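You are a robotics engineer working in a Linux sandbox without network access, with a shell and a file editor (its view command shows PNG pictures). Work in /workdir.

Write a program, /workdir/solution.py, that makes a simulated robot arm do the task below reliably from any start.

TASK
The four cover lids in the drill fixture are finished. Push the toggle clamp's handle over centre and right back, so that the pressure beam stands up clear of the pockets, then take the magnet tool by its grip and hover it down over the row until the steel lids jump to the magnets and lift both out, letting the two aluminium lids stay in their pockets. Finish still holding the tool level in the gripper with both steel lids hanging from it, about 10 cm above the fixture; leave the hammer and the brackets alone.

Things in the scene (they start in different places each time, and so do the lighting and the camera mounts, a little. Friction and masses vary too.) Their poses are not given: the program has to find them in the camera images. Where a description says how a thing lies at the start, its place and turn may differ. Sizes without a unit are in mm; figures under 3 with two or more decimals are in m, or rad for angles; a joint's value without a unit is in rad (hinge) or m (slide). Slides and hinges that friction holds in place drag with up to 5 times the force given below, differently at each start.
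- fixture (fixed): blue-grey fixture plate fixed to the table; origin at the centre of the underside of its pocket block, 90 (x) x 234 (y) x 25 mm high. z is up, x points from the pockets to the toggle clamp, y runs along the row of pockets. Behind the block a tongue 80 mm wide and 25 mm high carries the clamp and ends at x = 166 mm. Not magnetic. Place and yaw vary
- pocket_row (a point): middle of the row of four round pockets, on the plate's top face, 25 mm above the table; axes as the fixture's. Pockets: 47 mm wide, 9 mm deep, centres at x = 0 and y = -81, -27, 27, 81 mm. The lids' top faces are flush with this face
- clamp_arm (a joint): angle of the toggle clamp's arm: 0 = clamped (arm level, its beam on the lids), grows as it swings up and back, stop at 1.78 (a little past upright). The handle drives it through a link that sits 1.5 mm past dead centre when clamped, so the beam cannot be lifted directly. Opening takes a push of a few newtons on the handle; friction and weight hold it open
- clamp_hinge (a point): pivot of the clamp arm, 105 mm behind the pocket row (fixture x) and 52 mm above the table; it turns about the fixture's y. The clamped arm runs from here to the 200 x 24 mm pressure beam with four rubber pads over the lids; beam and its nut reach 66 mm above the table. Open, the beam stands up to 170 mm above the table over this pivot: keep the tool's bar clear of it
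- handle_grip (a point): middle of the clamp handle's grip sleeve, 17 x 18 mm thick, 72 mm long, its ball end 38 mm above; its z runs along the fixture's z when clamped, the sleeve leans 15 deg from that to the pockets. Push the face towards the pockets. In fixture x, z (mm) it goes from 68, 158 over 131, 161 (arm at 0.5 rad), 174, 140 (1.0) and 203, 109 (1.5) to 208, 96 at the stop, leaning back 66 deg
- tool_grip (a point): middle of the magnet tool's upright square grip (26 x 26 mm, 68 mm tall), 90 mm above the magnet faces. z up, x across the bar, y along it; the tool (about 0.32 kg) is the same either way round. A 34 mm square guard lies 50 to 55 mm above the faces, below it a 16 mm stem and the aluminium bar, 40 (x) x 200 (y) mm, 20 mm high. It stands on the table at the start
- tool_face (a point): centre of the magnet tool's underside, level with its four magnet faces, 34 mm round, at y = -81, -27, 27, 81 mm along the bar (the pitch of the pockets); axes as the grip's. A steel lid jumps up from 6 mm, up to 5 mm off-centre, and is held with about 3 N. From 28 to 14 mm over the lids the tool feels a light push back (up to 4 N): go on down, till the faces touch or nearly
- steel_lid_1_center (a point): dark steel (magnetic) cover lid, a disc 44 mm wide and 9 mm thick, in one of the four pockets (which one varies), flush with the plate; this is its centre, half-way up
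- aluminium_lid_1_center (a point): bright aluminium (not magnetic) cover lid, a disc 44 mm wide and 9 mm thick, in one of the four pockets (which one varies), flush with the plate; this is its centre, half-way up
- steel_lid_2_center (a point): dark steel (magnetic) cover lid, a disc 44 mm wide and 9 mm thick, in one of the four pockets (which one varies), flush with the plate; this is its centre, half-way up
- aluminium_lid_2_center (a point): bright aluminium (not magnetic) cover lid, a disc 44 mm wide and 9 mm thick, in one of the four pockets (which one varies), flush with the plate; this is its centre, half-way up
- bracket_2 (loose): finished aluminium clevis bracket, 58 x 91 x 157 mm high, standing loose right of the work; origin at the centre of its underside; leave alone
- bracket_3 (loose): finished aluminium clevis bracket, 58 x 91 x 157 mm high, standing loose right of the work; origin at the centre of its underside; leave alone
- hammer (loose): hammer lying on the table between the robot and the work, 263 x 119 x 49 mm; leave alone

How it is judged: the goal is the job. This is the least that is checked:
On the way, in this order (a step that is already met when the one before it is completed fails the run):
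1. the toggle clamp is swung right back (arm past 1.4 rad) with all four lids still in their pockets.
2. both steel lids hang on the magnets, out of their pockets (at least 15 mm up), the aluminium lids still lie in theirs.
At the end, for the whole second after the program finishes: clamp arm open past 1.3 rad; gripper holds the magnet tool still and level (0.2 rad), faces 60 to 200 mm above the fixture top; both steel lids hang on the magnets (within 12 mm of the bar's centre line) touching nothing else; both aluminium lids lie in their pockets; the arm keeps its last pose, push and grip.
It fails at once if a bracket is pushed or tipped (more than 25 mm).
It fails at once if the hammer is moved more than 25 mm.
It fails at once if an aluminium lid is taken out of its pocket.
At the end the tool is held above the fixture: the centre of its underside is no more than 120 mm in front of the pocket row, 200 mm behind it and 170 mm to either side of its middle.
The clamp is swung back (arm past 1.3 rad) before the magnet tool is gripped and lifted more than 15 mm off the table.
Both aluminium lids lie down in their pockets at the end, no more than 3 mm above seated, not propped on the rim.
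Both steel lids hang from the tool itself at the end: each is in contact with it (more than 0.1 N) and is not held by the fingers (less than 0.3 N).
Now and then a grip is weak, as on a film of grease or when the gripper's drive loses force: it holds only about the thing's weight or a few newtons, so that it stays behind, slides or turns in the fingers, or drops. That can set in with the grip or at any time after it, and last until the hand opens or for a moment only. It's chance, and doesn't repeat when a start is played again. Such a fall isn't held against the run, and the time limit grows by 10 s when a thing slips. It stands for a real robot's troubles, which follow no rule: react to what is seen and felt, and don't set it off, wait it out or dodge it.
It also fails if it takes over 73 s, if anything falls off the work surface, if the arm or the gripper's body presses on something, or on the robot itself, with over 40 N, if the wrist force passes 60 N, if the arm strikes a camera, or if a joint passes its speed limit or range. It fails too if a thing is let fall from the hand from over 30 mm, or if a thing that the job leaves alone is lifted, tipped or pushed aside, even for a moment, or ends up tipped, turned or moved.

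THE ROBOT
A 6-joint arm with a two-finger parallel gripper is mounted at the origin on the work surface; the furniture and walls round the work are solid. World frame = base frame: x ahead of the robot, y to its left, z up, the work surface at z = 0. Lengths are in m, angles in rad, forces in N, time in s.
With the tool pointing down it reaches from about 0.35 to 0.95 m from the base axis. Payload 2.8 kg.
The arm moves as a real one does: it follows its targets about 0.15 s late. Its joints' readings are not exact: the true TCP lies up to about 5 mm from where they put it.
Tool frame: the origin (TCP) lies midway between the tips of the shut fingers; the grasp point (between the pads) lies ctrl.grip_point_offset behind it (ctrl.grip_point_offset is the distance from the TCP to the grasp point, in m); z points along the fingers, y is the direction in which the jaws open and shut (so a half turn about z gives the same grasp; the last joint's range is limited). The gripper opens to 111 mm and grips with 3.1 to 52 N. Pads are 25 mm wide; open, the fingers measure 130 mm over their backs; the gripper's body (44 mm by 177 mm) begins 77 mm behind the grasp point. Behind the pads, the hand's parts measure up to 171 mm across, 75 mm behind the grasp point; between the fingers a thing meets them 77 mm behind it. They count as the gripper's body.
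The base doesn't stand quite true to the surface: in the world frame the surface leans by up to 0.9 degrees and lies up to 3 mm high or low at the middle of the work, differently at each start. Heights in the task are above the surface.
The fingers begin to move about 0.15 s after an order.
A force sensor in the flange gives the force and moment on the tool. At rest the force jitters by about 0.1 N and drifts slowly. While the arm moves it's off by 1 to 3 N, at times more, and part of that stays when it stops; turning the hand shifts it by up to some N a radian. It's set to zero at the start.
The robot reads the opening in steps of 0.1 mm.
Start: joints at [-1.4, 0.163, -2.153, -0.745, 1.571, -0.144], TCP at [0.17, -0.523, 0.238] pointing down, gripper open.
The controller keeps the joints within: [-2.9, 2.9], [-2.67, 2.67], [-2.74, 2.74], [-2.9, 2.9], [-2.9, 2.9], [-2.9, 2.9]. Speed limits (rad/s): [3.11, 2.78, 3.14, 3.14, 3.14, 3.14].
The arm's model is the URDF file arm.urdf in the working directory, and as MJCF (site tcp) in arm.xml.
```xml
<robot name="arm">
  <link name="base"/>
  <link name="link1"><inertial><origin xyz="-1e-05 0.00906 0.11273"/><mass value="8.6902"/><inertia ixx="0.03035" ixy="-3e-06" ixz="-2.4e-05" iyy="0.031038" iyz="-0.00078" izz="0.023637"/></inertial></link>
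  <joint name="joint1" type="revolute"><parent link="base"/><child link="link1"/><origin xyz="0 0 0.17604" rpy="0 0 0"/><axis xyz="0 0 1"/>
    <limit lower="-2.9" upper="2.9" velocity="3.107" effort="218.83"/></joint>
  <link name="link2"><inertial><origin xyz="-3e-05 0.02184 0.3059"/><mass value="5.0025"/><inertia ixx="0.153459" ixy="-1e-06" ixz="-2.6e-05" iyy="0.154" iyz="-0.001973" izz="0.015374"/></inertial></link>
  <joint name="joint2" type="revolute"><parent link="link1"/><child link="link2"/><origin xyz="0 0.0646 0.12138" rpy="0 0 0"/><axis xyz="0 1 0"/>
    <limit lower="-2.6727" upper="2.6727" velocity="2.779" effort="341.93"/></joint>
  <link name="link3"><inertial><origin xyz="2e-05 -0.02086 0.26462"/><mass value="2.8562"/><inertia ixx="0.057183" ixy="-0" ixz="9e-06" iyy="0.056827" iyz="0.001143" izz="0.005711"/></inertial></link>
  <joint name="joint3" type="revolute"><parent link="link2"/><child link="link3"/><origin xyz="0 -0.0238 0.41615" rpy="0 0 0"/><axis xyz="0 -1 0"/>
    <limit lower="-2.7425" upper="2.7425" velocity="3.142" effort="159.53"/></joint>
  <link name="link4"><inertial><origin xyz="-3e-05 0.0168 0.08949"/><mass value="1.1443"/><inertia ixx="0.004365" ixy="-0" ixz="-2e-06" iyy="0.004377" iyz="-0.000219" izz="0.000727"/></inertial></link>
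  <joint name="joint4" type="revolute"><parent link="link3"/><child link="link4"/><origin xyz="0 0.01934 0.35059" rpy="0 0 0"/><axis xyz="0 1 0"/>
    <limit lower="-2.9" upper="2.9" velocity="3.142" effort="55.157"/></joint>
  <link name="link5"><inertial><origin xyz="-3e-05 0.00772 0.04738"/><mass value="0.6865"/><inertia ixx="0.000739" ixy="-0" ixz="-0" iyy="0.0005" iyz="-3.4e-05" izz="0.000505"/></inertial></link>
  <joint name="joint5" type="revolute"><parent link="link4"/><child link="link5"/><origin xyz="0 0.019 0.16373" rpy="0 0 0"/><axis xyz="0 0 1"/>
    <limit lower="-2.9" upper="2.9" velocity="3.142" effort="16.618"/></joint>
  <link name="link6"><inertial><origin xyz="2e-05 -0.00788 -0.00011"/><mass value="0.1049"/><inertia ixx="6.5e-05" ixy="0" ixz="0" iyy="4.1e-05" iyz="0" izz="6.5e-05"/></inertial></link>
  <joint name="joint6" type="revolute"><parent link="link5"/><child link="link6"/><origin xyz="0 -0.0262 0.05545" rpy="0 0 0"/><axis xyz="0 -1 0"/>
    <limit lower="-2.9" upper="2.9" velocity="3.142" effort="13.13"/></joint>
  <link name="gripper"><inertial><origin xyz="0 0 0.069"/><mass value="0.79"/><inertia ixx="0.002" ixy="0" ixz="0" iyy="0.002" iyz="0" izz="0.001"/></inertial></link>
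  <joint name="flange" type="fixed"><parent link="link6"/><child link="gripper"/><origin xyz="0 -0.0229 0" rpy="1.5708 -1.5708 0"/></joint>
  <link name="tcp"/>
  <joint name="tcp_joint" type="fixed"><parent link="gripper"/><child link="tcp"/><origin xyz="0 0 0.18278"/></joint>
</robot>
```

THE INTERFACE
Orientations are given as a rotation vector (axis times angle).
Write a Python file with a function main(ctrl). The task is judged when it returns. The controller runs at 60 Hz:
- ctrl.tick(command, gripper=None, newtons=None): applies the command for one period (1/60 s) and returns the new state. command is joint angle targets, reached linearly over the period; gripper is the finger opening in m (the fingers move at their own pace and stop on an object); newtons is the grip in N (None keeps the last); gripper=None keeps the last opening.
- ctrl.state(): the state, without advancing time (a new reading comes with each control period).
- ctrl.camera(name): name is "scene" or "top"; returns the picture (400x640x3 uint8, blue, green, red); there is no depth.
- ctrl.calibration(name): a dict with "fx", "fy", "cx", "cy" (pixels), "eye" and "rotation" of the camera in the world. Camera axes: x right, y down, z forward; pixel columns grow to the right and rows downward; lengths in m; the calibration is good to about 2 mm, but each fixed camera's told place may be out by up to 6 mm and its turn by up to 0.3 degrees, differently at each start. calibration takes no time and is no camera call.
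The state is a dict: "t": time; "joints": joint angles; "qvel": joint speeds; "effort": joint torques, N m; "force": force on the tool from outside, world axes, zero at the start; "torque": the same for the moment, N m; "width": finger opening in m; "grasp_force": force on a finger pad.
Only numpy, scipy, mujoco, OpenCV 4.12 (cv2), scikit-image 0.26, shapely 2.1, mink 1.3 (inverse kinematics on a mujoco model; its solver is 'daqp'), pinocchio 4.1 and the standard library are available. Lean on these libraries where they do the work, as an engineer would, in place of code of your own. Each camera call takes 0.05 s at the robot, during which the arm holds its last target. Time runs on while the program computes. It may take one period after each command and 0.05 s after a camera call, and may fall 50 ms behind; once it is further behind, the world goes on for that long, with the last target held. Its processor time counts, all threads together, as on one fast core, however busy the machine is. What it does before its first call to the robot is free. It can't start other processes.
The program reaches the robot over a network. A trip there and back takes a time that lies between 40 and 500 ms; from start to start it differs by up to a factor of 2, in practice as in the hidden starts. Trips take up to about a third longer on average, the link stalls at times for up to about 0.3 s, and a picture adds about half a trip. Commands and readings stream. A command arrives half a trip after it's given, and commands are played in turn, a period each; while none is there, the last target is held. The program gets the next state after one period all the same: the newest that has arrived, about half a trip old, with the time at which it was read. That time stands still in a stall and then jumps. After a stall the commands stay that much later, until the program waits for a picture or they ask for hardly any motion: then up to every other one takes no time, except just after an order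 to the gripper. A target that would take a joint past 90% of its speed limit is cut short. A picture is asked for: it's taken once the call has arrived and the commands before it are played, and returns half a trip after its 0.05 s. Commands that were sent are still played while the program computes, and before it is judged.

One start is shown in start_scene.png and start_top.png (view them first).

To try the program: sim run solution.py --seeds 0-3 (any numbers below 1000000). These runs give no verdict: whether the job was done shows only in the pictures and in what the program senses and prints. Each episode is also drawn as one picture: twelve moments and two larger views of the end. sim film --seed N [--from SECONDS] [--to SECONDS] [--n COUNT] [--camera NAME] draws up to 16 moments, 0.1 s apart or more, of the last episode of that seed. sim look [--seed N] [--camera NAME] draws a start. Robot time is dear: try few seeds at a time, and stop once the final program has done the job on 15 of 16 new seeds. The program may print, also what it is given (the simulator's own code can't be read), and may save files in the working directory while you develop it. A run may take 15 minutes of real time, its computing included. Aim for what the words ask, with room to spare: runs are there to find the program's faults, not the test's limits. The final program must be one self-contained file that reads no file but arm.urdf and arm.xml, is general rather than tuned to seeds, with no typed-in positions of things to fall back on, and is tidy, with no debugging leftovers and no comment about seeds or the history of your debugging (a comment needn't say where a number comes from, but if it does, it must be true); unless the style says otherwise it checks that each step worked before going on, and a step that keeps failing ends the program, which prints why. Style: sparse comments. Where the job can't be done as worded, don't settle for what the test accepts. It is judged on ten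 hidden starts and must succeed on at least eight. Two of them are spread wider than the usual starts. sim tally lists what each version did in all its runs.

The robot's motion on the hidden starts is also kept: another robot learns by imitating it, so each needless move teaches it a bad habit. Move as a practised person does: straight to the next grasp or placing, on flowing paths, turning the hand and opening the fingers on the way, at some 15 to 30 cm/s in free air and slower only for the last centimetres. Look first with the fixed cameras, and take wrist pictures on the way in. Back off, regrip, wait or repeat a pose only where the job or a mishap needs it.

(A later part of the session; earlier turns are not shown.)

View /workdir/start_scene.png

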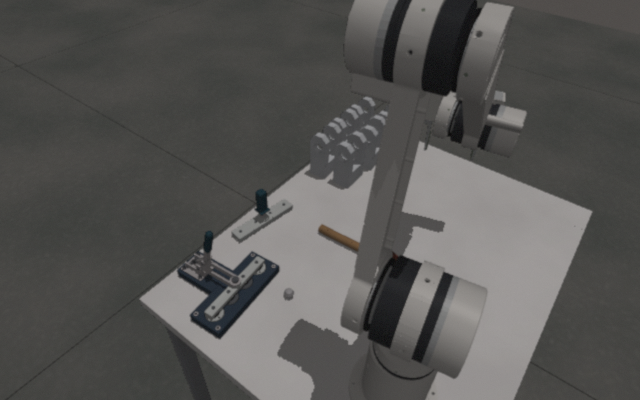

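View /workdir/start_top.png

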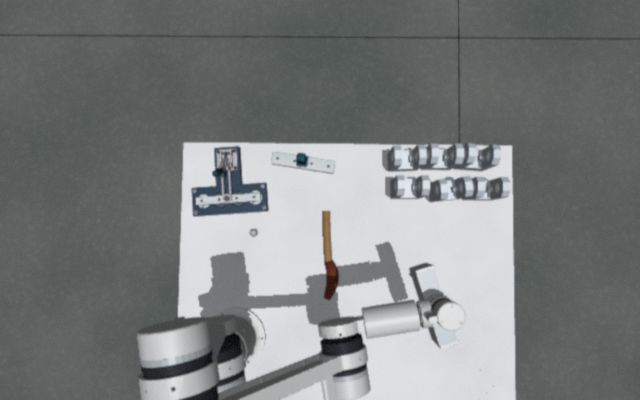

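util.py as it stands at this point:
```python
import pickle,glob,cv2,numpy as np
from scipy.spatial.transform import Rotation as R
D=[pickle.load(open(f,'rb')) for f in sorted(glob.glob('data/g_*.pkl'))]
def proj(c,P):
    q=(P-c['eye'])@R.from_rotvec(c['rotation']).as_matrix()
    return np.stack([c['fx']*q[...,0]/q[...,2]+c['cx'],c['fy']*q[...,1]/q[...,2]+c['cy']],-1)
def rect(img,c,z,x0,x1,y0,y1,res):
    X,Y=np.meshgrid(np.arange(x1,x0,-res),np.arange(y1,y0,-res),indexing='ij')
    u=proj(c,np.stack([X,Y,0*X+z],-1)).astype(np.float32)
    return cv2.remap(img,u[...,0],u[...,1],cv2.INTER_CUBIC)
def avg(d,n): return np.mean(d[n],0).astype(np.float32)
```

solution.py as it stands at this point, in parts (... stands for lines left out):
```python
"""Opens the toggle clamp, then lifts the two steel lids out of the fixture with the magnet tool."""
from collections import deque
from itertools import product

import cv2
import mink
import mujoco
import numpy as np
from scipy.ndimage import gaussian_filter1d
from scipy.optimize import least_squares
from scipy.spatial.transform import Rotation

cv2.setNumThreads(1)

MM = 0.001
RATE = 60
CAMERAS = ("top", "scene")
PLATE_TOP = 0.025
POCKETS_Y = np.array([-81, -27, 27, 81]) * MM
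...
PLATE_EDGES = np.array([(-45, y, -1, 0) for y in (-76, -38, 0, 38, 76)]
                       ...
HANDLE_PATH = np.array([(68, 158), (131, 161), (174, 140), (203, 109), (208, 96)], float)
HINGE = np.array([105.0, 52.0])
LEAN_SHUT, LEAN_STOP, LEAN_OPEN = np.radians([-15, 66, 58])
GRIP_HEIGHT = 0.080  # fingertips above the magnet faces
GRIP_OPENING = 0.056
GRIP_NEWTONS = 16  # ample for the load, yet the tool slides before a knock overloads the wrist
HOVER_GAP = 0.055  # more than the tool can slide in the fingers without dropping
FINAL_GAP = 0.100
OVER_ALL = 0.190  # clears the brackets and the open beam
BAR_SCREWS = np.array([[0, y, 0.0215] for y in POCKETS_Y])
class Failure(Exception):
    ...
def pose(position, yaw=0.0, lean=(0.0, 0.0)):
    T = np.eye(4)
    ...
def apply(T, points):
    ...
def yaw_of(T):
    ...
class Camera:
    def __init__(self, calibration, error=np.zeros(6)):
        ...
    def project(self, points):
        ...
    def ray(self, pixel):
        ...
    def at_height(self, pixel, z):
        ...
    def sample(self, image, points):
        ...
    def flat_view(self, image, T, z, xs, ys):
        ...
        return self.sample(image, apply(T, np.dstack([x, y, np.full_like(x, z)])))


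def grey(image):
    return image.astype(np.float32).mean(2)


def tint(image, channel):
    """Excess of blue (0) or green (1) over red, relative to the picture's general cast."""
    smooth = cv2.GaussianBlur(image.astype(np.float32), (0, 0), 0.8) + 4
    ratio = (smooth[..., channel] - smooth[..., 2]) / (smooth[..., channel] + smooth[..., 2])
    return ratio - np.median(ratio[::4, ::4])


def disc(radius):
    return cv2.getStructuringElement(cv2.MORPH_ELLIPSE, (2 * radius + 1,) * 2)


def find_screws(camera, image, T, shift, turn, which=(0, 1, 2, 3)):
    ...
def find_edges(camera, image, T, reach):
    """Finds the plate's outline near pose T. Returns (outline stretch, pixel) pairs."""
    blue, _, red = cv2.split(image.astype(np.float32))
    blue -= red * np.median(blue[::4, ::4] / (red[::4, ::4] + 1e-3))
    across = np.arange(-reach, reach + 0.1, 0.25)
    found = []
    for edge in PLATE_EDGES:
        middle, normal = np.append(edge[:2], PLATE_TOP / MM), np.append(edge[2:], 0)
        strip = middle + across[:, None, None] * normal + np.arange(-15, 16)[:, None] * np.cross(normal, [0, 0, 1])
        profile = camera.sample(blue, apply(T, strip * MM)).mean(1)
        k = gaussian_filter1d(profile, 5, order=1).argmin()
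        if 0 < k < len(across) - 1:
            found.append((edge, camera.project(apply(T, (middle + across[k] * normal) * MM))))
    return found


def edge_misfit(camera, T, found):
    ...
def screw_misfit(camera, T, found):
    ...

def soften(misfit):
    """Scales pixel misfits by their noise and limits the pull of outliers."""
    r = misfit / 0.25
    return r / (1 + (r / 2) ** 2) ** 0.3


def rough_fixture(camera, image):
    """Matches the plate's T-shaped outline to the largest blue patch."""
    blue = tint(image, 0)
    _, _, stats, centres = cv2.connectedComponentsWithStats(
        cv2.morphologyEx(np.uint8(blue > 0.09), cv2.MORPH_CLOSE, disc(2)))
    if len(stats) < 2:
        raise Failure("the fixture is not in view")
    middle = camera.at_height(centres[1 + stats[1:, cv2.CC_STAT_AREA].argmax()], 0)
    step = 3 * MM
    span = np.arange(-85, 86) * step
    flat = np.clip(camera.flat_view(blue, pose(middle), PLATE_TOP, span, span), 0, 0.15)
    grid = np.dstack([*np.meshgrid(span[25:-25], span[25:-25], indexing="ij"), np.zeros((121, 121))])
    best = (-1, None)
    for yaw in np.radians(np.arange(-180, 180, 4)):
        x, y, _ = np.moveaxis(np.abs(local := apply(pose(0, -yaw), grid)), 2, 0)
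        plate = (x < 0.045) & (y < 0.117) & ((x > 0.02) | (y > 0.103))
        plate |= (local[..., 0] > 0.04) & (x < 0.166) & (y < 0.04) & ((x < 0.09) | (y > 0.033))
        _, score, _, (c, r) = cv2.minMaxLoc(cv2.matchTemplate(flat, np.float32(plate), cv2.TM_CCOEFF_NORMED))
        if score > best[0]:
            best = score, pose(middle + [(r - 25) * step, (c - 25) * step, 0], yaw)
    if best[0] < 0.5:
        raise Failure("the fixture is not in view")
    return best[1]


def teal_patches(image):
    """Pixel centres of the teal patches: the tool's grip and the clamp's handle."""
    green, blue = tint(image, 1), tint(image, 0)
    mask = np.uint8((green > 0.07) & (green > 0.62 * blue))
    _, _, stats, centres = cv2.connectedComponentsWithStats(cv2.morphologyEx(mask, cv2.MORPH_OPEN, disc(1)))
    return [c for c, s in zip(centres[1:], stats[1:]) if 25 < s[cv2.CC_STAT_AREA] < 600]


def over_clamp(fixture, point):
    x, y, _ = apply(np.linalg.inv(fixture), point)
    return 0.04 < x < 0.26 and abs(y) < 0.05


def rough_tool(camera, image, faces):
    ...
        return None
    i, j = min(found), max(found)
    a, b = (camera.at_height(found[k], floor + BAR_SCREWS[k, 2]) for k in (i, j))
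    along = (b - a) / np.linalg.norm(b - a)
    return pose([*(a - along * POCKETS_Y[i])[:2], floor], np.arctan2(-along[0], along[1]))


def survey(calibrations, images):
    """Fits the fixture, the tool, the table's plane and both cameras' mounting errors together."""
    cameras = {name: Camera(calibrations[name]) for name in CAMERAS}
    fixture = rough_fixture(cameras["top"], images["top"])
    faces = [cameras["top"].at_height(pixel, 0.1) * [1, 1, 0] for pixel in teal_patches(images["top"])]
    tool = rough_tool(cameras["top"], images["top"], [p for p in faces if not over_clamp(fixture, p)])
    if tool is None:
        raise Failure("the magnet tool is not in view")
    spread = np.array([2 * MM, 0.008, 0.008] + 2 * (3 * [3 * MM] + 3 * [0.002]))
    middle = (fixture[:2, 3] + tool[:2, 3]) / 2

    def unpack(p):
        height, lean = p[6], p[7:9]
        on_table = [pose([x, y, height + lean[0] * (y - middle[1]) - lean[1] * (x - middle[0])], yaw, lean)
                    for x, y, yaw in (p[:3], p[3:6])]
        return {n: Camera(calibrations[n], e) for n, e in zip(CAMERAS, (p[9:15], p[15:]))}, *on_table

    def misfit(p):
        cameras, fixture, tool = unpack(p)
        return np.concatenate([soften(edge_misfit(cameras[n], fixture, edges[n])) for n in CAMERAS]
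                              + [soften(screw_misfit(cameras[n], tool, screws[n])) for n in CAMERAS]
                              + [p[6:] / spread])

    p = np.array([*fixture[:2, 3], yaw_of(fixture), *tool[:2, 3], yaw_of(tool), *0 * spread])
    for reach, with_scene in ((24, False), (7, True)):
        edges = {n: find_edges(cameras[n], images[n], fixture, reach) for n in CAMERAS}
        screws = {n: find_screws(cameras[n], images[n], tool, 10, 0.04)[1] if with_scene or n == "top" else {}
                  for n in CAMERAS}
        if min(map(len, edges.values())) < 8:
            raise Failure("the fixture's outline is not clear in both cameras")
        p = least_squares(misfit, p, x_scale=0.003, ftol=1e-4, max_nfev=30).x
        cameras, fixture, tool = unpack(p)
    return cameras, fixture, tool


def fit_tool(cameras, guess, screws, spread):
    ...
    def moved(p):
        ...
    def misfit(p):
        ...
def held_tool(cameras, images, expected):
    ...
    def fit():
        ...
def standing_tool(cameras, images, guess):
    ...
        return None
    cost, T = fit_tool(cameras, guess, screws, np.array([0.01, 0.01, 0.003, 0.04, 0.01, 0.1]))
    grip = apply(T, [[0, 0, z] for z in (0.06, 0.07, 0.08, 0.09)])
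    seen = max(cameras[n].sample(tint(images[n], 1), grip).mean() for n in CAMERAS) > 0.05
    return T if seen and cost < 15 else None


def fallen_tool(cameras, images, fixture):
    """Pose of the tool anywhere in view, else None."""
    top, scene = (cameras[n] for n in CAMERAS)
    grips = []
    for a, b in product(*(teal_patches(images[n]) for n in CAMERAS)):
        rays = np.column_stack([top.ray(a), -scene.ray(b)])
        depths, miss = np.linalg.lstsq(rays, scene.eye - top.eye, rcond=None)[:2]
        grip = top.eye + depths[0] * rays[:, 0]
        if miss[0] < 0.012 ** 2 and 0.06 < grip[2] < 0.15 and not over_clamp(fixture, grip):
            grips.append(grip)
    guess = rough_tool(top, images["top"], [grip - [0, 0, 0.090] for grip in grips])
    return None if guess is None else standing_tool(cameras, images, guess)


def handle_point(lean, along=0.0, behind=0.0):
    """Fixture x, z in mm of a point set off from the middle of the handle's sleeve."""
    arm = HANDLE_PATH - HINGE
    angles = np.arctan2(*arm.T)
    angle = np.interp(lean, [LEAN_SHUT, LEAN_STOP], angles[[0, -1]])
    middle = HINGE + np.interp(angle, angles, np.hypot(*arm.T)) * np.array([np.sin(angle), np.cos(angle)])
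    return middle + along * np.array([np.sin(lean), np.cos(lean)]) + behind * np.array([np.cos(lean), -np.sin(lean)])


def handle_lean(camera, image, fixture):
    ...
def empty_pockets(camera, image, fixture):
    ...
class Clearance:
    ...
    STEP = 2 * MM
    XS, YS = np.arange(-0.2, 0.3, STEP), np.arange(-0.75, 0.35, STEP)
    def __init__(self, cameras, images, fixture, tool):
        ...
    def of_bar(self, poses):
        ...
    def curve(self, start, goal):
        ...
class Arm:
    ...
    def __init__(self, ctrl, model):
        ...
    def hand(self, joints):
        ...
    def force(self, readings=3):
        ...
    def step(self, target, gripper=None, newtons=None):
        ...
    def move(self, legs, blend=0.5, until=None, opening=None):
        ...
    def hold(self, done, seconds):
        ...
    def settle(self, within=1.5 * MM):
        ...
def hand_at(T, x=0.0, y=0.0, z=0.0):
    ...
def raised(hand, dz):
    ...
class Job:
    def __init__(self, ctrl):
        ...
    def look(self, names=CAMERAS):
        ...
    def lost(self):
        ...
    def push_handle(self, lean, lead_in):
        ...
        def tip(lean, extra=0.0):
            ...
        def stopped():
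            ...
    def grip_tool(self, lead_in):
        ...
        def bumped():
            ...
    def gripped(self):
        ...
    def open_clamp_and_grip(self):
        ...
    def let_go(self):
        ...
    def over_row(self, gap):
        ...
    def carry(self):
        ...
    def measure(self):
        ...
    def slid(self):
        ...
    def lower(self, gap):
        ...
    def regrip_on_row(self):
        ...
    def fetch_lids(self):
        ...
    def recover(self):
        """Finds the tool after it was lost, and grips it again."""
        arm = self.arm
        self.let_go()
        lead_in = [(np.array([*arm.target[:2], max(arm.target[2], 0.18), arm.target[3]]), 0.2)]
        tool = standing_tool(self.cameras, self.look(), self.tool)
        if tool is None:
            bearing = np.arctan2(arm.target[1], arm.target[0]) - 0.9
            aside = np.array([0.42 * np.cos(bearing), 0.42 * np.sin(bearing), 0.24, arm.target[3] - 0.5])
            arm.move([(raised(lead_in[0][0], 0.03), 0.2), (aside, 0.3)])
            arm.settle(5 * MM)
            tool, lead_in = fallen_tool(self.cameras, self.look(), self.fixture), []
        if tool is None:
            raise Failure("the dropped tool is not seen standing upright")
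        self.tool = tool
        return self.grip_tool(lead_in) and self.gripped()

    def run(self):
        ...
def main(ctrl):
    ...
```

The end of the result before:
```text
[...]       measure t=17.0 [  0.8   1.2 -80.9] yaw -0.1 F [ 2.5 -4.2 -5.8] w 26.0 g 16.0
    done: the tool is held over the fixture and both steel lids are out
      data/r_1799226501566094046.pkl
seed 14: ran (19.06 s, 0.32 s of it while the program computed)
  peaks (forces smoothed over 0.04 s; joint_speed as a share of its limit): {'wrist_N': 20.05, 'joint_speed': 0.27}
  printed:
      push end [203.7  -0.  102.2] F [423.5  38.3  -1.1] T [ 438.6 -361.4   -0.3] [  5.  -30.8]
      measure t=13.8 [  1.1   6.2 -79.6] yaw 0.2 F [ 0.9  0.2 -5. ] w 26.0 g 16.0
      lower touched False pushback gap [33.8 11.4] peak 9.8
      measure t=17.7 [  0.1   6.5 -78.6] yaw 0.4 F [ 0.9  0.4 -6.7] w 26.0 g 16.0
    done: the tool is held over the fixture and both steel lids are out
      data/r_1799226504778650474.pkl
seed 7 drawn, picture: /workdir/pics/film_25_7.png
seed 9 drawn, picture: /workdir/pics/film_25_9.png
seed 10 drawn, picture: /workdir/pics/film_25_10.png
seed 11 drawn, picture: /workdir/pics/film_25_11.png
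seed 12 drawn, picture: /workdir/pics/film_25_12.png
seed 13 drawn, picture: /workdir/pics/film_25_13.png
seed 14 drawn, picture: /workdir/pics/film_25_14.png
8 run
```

```bash
cd /workdir; cat > t6.py <<'E'
from solution import *
import pickle
np.set_printoptions(precision=1,suppress=True,linewidth=200)
ld=lambda k:pickle.load(open('data/r_1799226%s.pkl'%k,'rb'))
a,b,c=ld('488327762787'),ld('435943868989'),ld('507117440907')
ims=[a['pics'][6][2],b['pics'][0][2],np.dstack([np.uint8(np.clip(tint(b['pics'][0][2],0)*900+60,0,255))]*3),c['pics'][-3][2],c['pics'][-2][2],c['pics'][-1][2]]
cv2.imwrite('a.png',np.vstack([np.hstack(ims[:3]),np.hstack(ims[3:])]))
print(c['ev']);L=c['log'];i=dict(c['ev'])['carry']
for r in L[i-10:i+150:3]: print('%.2f'%r[0],r[1:4]*1e3,r[11:14],r[14:17]*100,r[17]*1e3,r[18])
E
python t6.py
```

View /workdir/a.png

View /workdir/pics/film_25_12.png

```text
[('push_handle', 0), ('grip_tool', 312), ('carry', 512), ('recover', 560)]
9.18 [ 403.1 -405.7   81.9] [ 3.  -1.6  0.5] [  8.4  12.9 -10.2] 41.699999999999996 0.0
9.23 [ 403.1 -405.7   81.9] [ 2.5 -1.8  0.8] [  8.9  11.9 -10. ] 35.723 0.0
9.28 [ 403.1 -405.7   81.9] [ 2.4 -1.5  0.6] [10.7 12.  -9.5] 29.607 0.0
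9.32 [ 403.1 -405.7   81.9] [ 2.8 -0.4  3.3] [ 15.9   2.5 -15.7] 25.993 15.942470133304596
9.38 [ 403.1 -405.7   81.9] [ 3.  -1.7  0.3] [ 6.9  2.4 -9.2] 25.993 15.95203310251236
9.43 [ 403.1 -405.7   81.9] [ 3.  -2.  -0.1] [-0.7  3.1 -9.7] 25.993 15.951521694660187
9.48 [ 403.1 -405.7   82.1] [ 3.2 -1.8  0.1] [ 2.   0.1 -9.7] 25.993 15.951393842697144
9.53 [ 403.1 -405.7   82.8] [ 2.5 -1.8  0.3] [-5.7 10.6 -7.4] 25.993 16.00044161081314
9.57 [ 403.1 -405.7   84.2] [ 2.5 -1.8  0.5] [-5.2  9.1 -9.5] 25.993 15.999959707260132
9.63 [ 403.1 -405.7   87. ] [ 2.6 -2.   0.7] [ -4.   10.1 -11.1] 25.993 15.999943614006042
9.68 [ 403.1 -405.7   91.3] [ 2.5 -1.7  0.3] [ -4.5  10.3 -10.5] 25.993 15.999883711338043
9.72 [ 403.1 -405.7   97.5] [ 2.5 -2.1  0.5] [-4.   9.8 -9.4] 25.993 15.999886393547058
9.78 [ 403.1 -405.6  105.4] [ 3.7 -3.1 -1.1] [-24.6  -6.   -8.9] 25.993 16.001227498054504
9.83 [ 403.1 -405.4  114.5] [ 3.  -1.9 -1.8] [-24.1  -1.4  -8.7] 25.993 15.999800562858582
9.88 [ 403.1 -404.4  123.9] [ 2.5 -2.8 -2. ] [-24.1  -1.1  -8.9] 25.993 16.000700891017914
9.93 [ 403.3 -402.1  132.5] [ 2.  -2.1 -1.7] [-28.3  -1.7  -8.7] 25.993 16.00186675786972
9.98 [ 403.6 -398.   139.4] [ 2.4 -2.2 -1.7] [-29.6  -4.7  -8.4] 25.993 16.00091814994812
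10.03 [ 404.  -391.7  144.4] [ 3.3 -3.3 -1.2] [-17.5   3.7  -9.9] 25.993 15.99543571472168
10.08 [ 404.6 -383.6  147.4] [ 2.9 -2.6 -1.8] [-5.   5.3 -6.2] 25.715 15.985328257083893
10.13 [ 405.2 -373.9  149. ] [ 2.4 -1.9 -0.9] [ 3.9 14.3 -9.5] 17.374999999999996 0.0
10.18 [ 405.2 -373.9  149. ] [ 1.7 -2.  -0.2] [ 1.6 13.5 -8.6] 7.922999999999999 0.0
10.22 [ 405.2 -373.9  149. ] [ 2.8 -3.9 -0.3] [ -3.7  10.6 -10.1] 2.78 0.0
10.28 [ 405.2 -373.9  149. ] [ 2.5 -1.7 -1.1] [10.4  9.4 -8.2] 0.8339999999999999 0.0
10.32 [ 405.2 -373.9  149. ] [ 4.  -1.8  0.4] [14.8 13.  -9.1] 0.4169999999999999 0.0
10.38 [ 405.2 -373.9  149. ] [ 2.3 -1.4  1. ] [16.1 10.8 -9.7] 1.8069999999999997 0.0
10.43 [ 405.2 -373.9  149. ] [ 2.4 -1.4  0.2] [12.   9.4 -9.2] 6.254999999999999 0.0
10.48 [ 405.2 -373.9  149. ] [ 2.2 -1.8  0.3] [ 9.3  9.4 -7.4] 11.815 0.0
10.53 [ 405.2 -373.9  149. ] [ 2.1 -1.9  0.4] [10.8  9.7 -8. ] 17.791999999999998 0.0
10.57 [ 405.2 -373.9  149. ] [ 2.5 -1.7 -0. ] [10.  10.  -8.5] 22.795999999999996 0.0
10.62 [ 405.2 -373.9  149. ] [ 2.1 -1.8 -0.3] [ 9.4  9.5 -6.3] 28.911999999999995 0.0
10.68 [ 405.2 -373.9  149. ] [ 2.5 -2.1  0.4] [ 9.3 10.  -8.9] 36.14 0.0
10.73 [ 405.2 -373.9  149. ] [ 2.2 -2.2  0.3] [10.6 11.3 -7.7] 42.25599999999999 0.0
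11.07 [ 405.2 -373.9  149. ] [ 2.  -2.1  0.3] [11.1  8.3 -7.4] 56.016999999999996 0.0
11.12 [ 405.2 -373.9  149.1] [ 2.  -2.6  0.1] [11.7  8.8 -8. ] 56.016999999999996 0.0
11.18 [ 405.2 -373.9  149.7] [ 1.8 -2.   0.1] [10.1 10.  -9.1] 56.016999999999996 0.0
11.22 [ 405.2 -373.9  151.3] [ 2.  -2.3  0.4] [11.5  8.1 -6.8] 56.016999999999996 0.0
11.28 [ 405.2 -373.9  154.4] [ 1.6 -2.1  0.1] [10.9  7.2 -7.2] 56.016999999999996 0.0
11.32 [ 405.2 -373.9  159.4] [ 1.8 -1.9 -0.1] [11.5  7.7 -7.9] 56.016999999999996 0.0
11.37 [ 405.2 -373.9  166.2] [ 1.7 -1.8 -0.2] [ 9.6  8.7 -8.2] 56.016999999999996 0.0
11.42 [ 405.1 -373.9  174.6] [ 2.1 -1.9 -0.5] [10.3  9.6 -8.4] 56.016999999999996 0.0
11.47 [ 404.3 -373.9  183.5] [ 1.2 -2.3 -0. ] [ 7.3  8.3 -8.7] 56.016999999999996 0.0
11.53 [ 402.1 -374.2  192.1] [ 2.3 -1.5 -0.6] [ 7.3 13.5 -8.8] 56.016999999999996 0.0
11.57 [ 397.7 -374.6  199.5] [ 1.9 -1.7  0.3] [ 4.3  8.3 -7.9] 56.016999999999996 0.0
11.62 [ 390.6 -375.4  205.2] [ 2.9 -2.3 -0. ] [  4.6   8.8 -10.7] 56.016999999999996 0.0
11.67 [ 380.6 -376.4  209.2] [ 3.  -1.7  0.6] [ 4.8  9.2 -8.4] 56.016999999999996 0.0
11.72 [ 368.3 -377.7  211.7] [ 2.1 -0.3  1.4] [ 5.6  2.6 -8.4] 56.016999999999996 0.0
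11.77 [ 354.4 -379.1  213.3] [ 2.  -0.2 -1.7] [ 16.1   7.7 -10. ] 56.016999999999996 0.0
11.82 [ 339.7 -380.6  214.5] [ 2.9 -2.3  0.2] [ 4.6  1.1 -9. ] 56.016999999999996 0.0
11.88 [ 324.9 -382.1  215.5] [ 3.9 -1.4 -0.3] [ 6.1  1.2 -8.9] 56.016999999999996 0.0
11.93 [ 310.  -383.7  216.5] [ 3.9 -0.9  0.5] [ 8.   5.  -8.7] 56.016999999999996 0.0
11.97 [ 295.1 -385.2  217.6] [ 3.5 -2.1  0.2] [ 9.5  8.3 -9.3] 56.016999999999996 0.0
12.02 [ 280.2 -386.7  218.6] [ 4.  -3.3  0.5] [ 8.5  8.4 -9.8] 56.016999999999996 0.0
12.07 [ 265.3 -388.3  219.6] [ 2.9 -2.7  1.7] [  8.   12.2 -11.2] 56.016999999999996 0.0
12.12 [ 250.4 -389.8  220.6] [ 4.5 -0.3  1.7] [  9.   10.3 -11.6] 56.016999999999996 0.0
```

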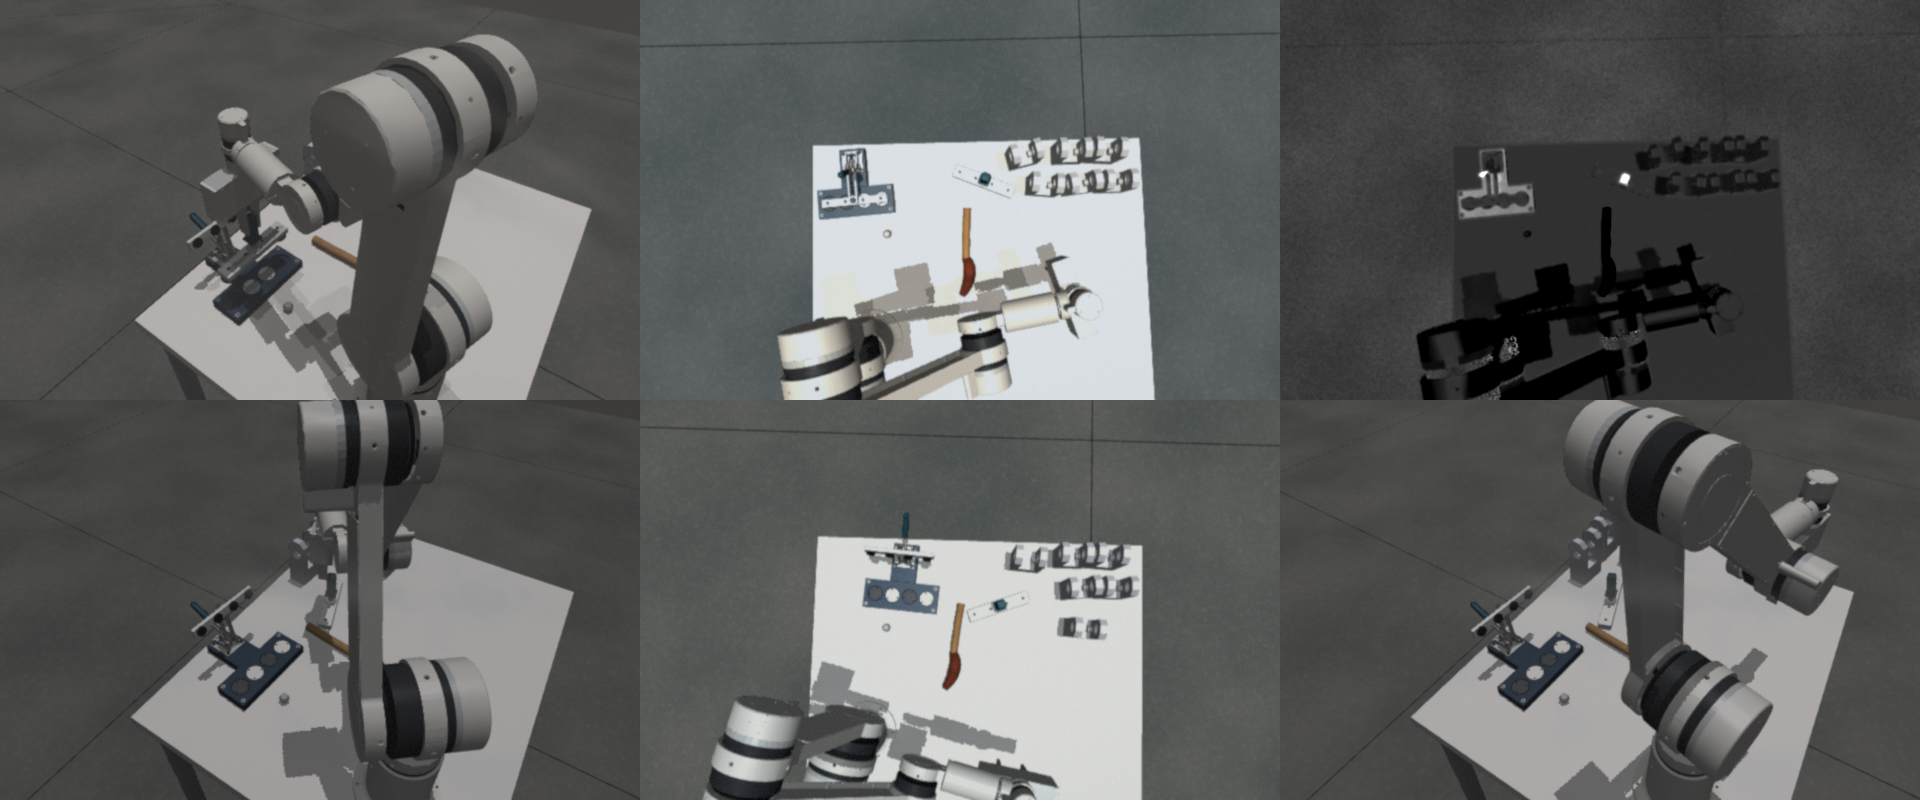

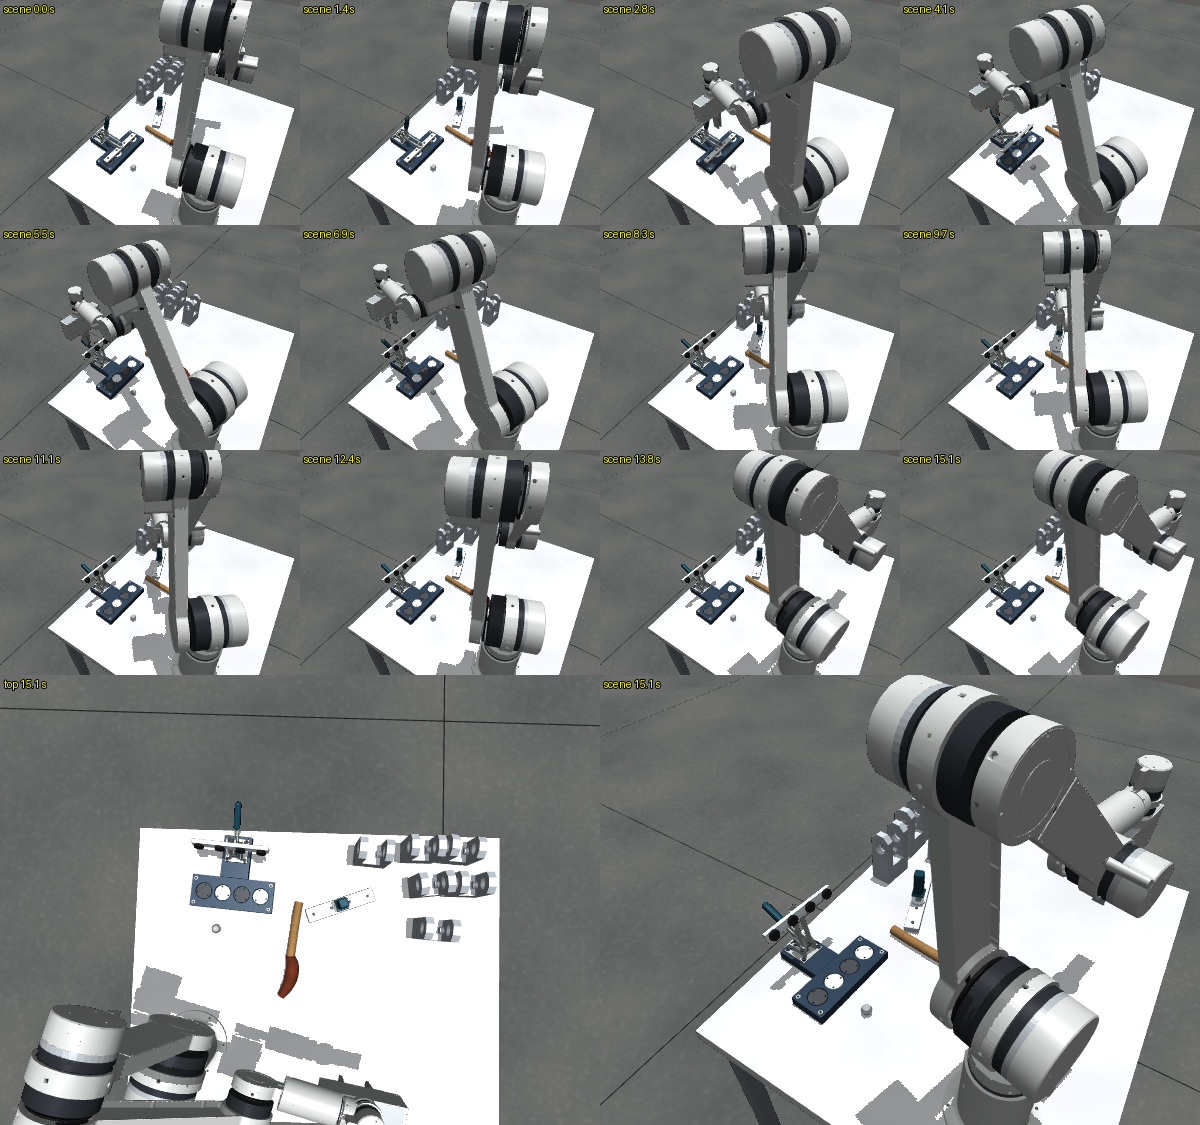

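```bash
cd /workdir; python - <<'E'
s=open('solution.py').read()
s=s.replace('''def tint(image, channel):
    """Excess of blue (0) or green (1) over red, relative to the picture's general cast."""
    smooth = cv2.GaussianBlur(image.astype(np.float32), (0, 0), 0.8) + 4
    ratio = (smooth[..., channel] - smooth[..., 2]) / (smooth[..., channel] + smooth[..., 2])
    return ratio - np.median(ratio[::4, ::4])
''','''def balanced(image):
    """The image with its colours scaled so that the white table comes out grey."""
    pixels = image[::4, ::4].reshape(-1, 3)
    white = np.median(pixels[pixels[:, 1] >= np.percentile(pixels[:, 1], 85)], axis=0)
    return image * np.float32(white.mean() / white)


def tint(image, channel):
    """Relative excess of blue (0) or green (1) over red."""
    smooth = cv2.GaussianBlur(balanced(image), (0, 0), 0.8) + 4
    return (smooth[..., channel] - smooth[..., 2]) / (smooth[..., channel] + smooth[..., 2])
''')
s=s.replace('''    blue, _, red = cv2.split(image.astype(np.float32))
    blue -= red * np.median(blue[::4, ::4] / (red[::4, ::4] + 1e-3))
''','''    blue, _, red = cv2.split(balanced(image))
''').replace("camera.sample(blue, apply(T, strip","camera.sample(blue - red, apply(T, strip")
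a=s.index('def rough_fixture'); b=s.index('def over_clamp')
s=s[:a]+'''def rough_fixture(camera, image):
    """Matches the plate's blue T shape anywhere in the arm's reach."""
    step = 5 * MM
    xs, ys, span = np.arange(-0.1, 1.1, step), np.arange(-0.9, 0.7, step), np.arange(-36, 37) * step
    flat = np.clip(camera.flat_view(tint(image, 0), np.eye(4), PLATE_TOP, xs, ys), 0, 0.15)
    grid = np.dstack(np.meshgrid(span, span, [0], indexing="ij"))
    score, best = 0.45, None
    for yaw in np.radians(np.arange(-90, 91, 4)):
        x, y, _ = np.moveaxis(apply(pose(0, -yaw), grid), 2, 0)
        plate = (abs(x) < 0.045) & (abs(y) < 0.117) & ((abs(x) > 0.02) | (abs(y) > 0.103))
        plate |= (x > 0.04) & (x < 0.166) & (abs(y) < 0.04) & ((x < 0.09) | (abs(y) > 0.033))
        _, match, _, (c, r) = cv2.minMaxLoc(cv2.matchTemplate(flat, np.float32(plate), cv2.TM_CCOEFF_NORMED))
        if match > score:
            score, best = match, pose([xs[r + 36], ys[c + 36], 0], yaw)
    if best is None:
        raise Failure("the fixture is not in view")
    print('fx',score)
    return best


'''+s[b:]
a=s.index('def over_clamp'); b=s.index('def survey')
s=s[:a]+'''def rough_tool(camera, image, fixture):
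    """Pose of the upright tool from above: a teal spot with the bar's screw heads about it. Else None."""
    teal = cv2.GaussianBlur(tint(image, 1), (0, 0), 2.5)
    score, best = 0.35, None
    for row, column in peak_local_max(teal, min_distance=6, num_peaks=8):
        grip = camera.at_height(np.array([column, row]), 0.11)
        x, y, _ = apply(np.linalg.inv(fixture), grip)
        if 0.055 < x < 0.27 and abs(y) < 0.04:  # the clamp's handle
            continue
        floor = fixture[2, 3] + (PLATE_TOP if abs(x) < 0.055 and abs(y) < 0.15 else 0)
        match, found = find_screws(camera, image, pose([*grip[:2], floor]), 12, np.pi / 2)
        print('   tl',round(teal[row,column],3),round(match,2),list(found),end='')
        if match > score and len(found) >= 2:
            i, j = min(found), max(found)
            a, b = (camera.at_height(found[k], floor + BAR_SCREWS[k, 2]) for k in (i, j))
            along = (b - a) / np.linalg.norm(b - a)
            score, best = match, pose([*(a - along * POCKETS_Y[i])[:2], floor], np.arctan2(-along[0], along[1]))
        if score > 0.55:
            break
    print()
    return best


'''+s[b:]
a=s.index('    faces = [cameras["top"]'); b=s.index('    if tool is None:\n        raise Failure("the magnet')
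s=s[:a]+'    tool = rough_tool(cameras["top"], images["top"], fixture)\n'+s[b:]
a=s.index('def fallen_tool'); b=s.index('def handle_point')
s=s[:a]+s[b:]
s=s.replace("from itertools import product\n","").replace("import Rotation\n","import Rotation\nfrom skimage.feature import peak_local_max\n")
open('solution.py','w').write(s)
E
cat > t7.py <<'E'
from solution import *
from util import D
import pickle,glob,time
np.set_printoptions(precision=3,suppress=True,linewidth=200)
for d in D: survey({n:d[n+'_cal'] for n in CAMERAS},{n:d[n][0] for n in CAMERAS})
rows=[]
for f in sorted(glob.glob('data/r_*.pkl')):
    e=pickle.load(open(f,'rb')); P=e['pics']; print(f)
    t=time.process_time();c,F,T=survey(e['cal'],{n:im for _,n,im in P[:2]});print(time.process_time()-t)
    if len(P)<7: continue
    for k in (2,6):
        im=P[k][2]; bl=tint(im,0); sp=np.arange(-10,11,2)*MM
        print([np.array([np.median(c['scene'].flat_view(bl,F,.025,xs,sp+y)) for y in POCKETS_Y]) for xs in (sp,sp/3-.034,sp/3+.034)])
        v=c['scene'].flat_view(balanced(im),F,.025,np.arange(-60,60)*MM,np.arange(-130,130)*MM);b=c['scene'].flat_view(bl,F,.025,np.arange(-60,60)*MM,np.arange(-130,130)*MM)
        rows.append(np.hstack([v*2,np.dstack([b*1500+60]*3)]))
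    if '7117440907' in f:
        for k in (3,5):
            im={n:i for _,n,i in P[k:k+2]}
            print([find_screws(c[n],im[n],T,14,.12) for n in CAMERAS],standing_tool(c,im,T),[c[n].sample(tint(im[n], 1), apply(T, [[0, 0, z] for z in (0.06, 0.07, 0.08, 0.09)])).ravel() for n in CAMERAS])
cv2.imwrite('a.png',cv2.resize(np.vstack([np.hstack(rows[i:i+2]) for i in range(0,len(rows),2)]),None,fx=1.5,fy=1.5))
E
python t7.py
```

View /workdir/a.png

```text
fx 0.8641129732131958
   tl 0.23 0.88 [0, 2, 3]
fx 0.8665100932121277
   tl 0.211 0.88 [0, 2, 3]
fx 0.8494871854782104
   tl 0.173 0.86 [0, 2, 3]
fx 0.8601358532905579
   tl 0.247 0.65 [0, 3]
fx 0.8853245973587036
   tl 0.23 0.81 [0, 2, 3]
fx 0.8737140893936157
   tl 0.11 0.86 [0, 1, 2, 3]
fx 0.8479339480400085
   tl 0.21 0.68 [0, 2, 3]
fx 0.8461719155311584
   tl 0.187 0.57 [0, 3]
fx 0.8292309045791626
   tl 0.18 0.8 [0, 2, 3]
fx 0.8724948167800903
   tl 0.098 0.67 [0, 3]
fx 0.8787406086921692
   tl 0.261 0.87 [0, 2, 3]
fx 0.8478766083717346
   tl 0.201 0.69 [0, 2, 3]
data/r_1799226435943868989.pkl
fx 0.8304324746131897
   tl 0.181 0.82 [0, 2, 3]
0.22513620700000025
data/r_1799226463776369947.pkl
fx 0.8726701736450195
   tl 0.099 0.67 [0, 3]
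0.2350754789999998
[array([0.013, 0.014, 0.023, 0.022], dtype=float32), array([0.102, 0.101, 0.102, 0.099], dtype=float32), array([0.097, 0.103, 0.101, 0.1  ], dtype=float32)]
[array([0.013, 0.011, 0.053, 0.052], dtype=float32), array([0.092, 0.094, 0.103, 0.05 ], dtype=float32), array([0.097, 0.057, 0.053, 0.053], dtype=float32)]
data/r_1799226465749429288.pkl
fx 0.8486387133598328
   tl 0.213 0.69 [0, 2, 3]
0.24393223399999986
[array([-0.012, -0.012,  0.039,  0.038], dtype=float32), array([0.176, 0.168, 0.17 , 0.162], dtype=float32), array([0.173, 0.173, 0.168, 0.166], dtype=float32)]
[array([-0.012, -0.013,  0.168,  0.162], dtype=float32), array([0.162, 0.163, 0.154, 0.154], dtype=float32), array([0.176, 0.147, 0.161, 0.165], dtype=float32)]
data/r_1799226469401316430.pkl
fx 0.8778237104415894
   tl 0.249 0.88 [0, 2, 3]
0.24680658599999994
[array([ 0.032, -0.   ,  0.032, -0.   ], dtype=float32), array([0.179, 0.179, 0.177, 0.176], dtype=float32), array([0.157, 0.159, 0.177, 0.176], dtype=float32)]
[array([ 0.174, -0.003,  0.174, -0.003], dtype=float32), array([0.173, 0.171, 0.175, 0.174], dtype=float32), array([0.147, 0.156, 0.172, 0.176], dtype=float32)]
data/r_1799226488327762787.pkl
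fx 0.8491970300674438
   tl 0.207 0.7 [0, 2, 3]
0.24402201400000045
[array([0.03 , 0.014, 0.014, 0.032], dtype=float32), array([0.128, 0.134, 0.131, 0.124], dtype=float32), array([0.13 , 0.134, 0.137, 0.135], dtype=float32)]
[array([0.051, 0.009, 0.009, 0.042], dtype=float32), array([0.123, 0.111, 0.079, 0.096], dtype=float32), array([0.13 , 0.079, 0.074, 0.083], dtype=float32)]
data/r_1799226501566094046.pkl
fx 0.8633847832679749
   tl 0.097 0.73 [0, 2, 3]
0.2622569710000002
[array([0.013, 0.038, 0.038, 0.014], dtype=float32), array([0.182, 0.179, 0.185, 0.175], dtype=float32), array([0.183, 0.179, 0.186, 0.184], dtype=float32)]
[array([0.01 , 0.155, 0.156, 0.01 ], dtype=float32), array([0.173, 0.178, 0.14 , 0.17 ], dtype=float32), array([0.173, 0.146, 0.153, 0.157], dtype=float32)]
data/r_1799226504778650474.pkl
fx 0.8550630211830139
   tl 0.21 0.71 [0, 1, 3]
0.298635333
[array([0.013, 0.017, 0.012, 0.021], dtype=float32), array([0.038, 0.04 , 0.04 , 0.097], dtype=float32), array([0.099, 0.044, 0.05 , 0.105], dtype=float32)]
[array([0.096, 0.02 , 0.115, 0.018], dtype=float32), array([0.09 , 0.1  , 0.107, 0.049], dtype=float32), array([0.044, 0.037, 0.055, 0.059], dtype=float32)]
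data/r_1799226507117440907.pkl
fx 0.8488305807113647
   tl 0.188 0.58 [0, 3]
0.24628942499999962
[array([0.001, 0.04 , 0.   , 0.039], dtype=float32), array([0.192, 0.182, 0.188, 0.179], dtype=float32), array([0.19 , 0.192, 0.192, 0.182], dtype=float32)]
[array([ 0.   ,  0.039, -0.001,  0.039], dtype=float32), array([0.193, 0.181, 0.187, 0.183], dtype=float32), array([0.184, 0.192, 0.187, 0.181], dtype=float32)]
[(np.float32(0.13829325), {2: array([346.564, 203.678])}), (np.float32(0.40947673), {2: array([328.152, 206.035]), 3: array([324.922, 219.37 ])})] None [array([0.003, 0.002, 0.002, 0.002], dtype=float32), array([0.013, 0.014, 0.014, 0.016], dtype=float32)]
[(np.float32(0.58552927), {0: array([382.456, 197.712]), 3: array([333.894, 213.859])}), (np.float32(0.30216742), {3: array([325.229, 219.183])})] [[ 0.941 -0.339 -0.002  0.4  ]
 [ 0.339  0.941  0.012 -0.4  ]
 [-0.002 -0.012  1.     0.002]
 [ 0.     0.     0.     1.   ]] [array([0.205, 0.206, 0.207, 0.206], dtype=float32), array([0.016, 0.016, 0.013, 0.02 ], dtype=float32)]
[ WARN:0@6.021] global loadsave.cpp:1063 imwrite_ Unsupported depth image for selected encoder is fallbacked to CV_8U.
```

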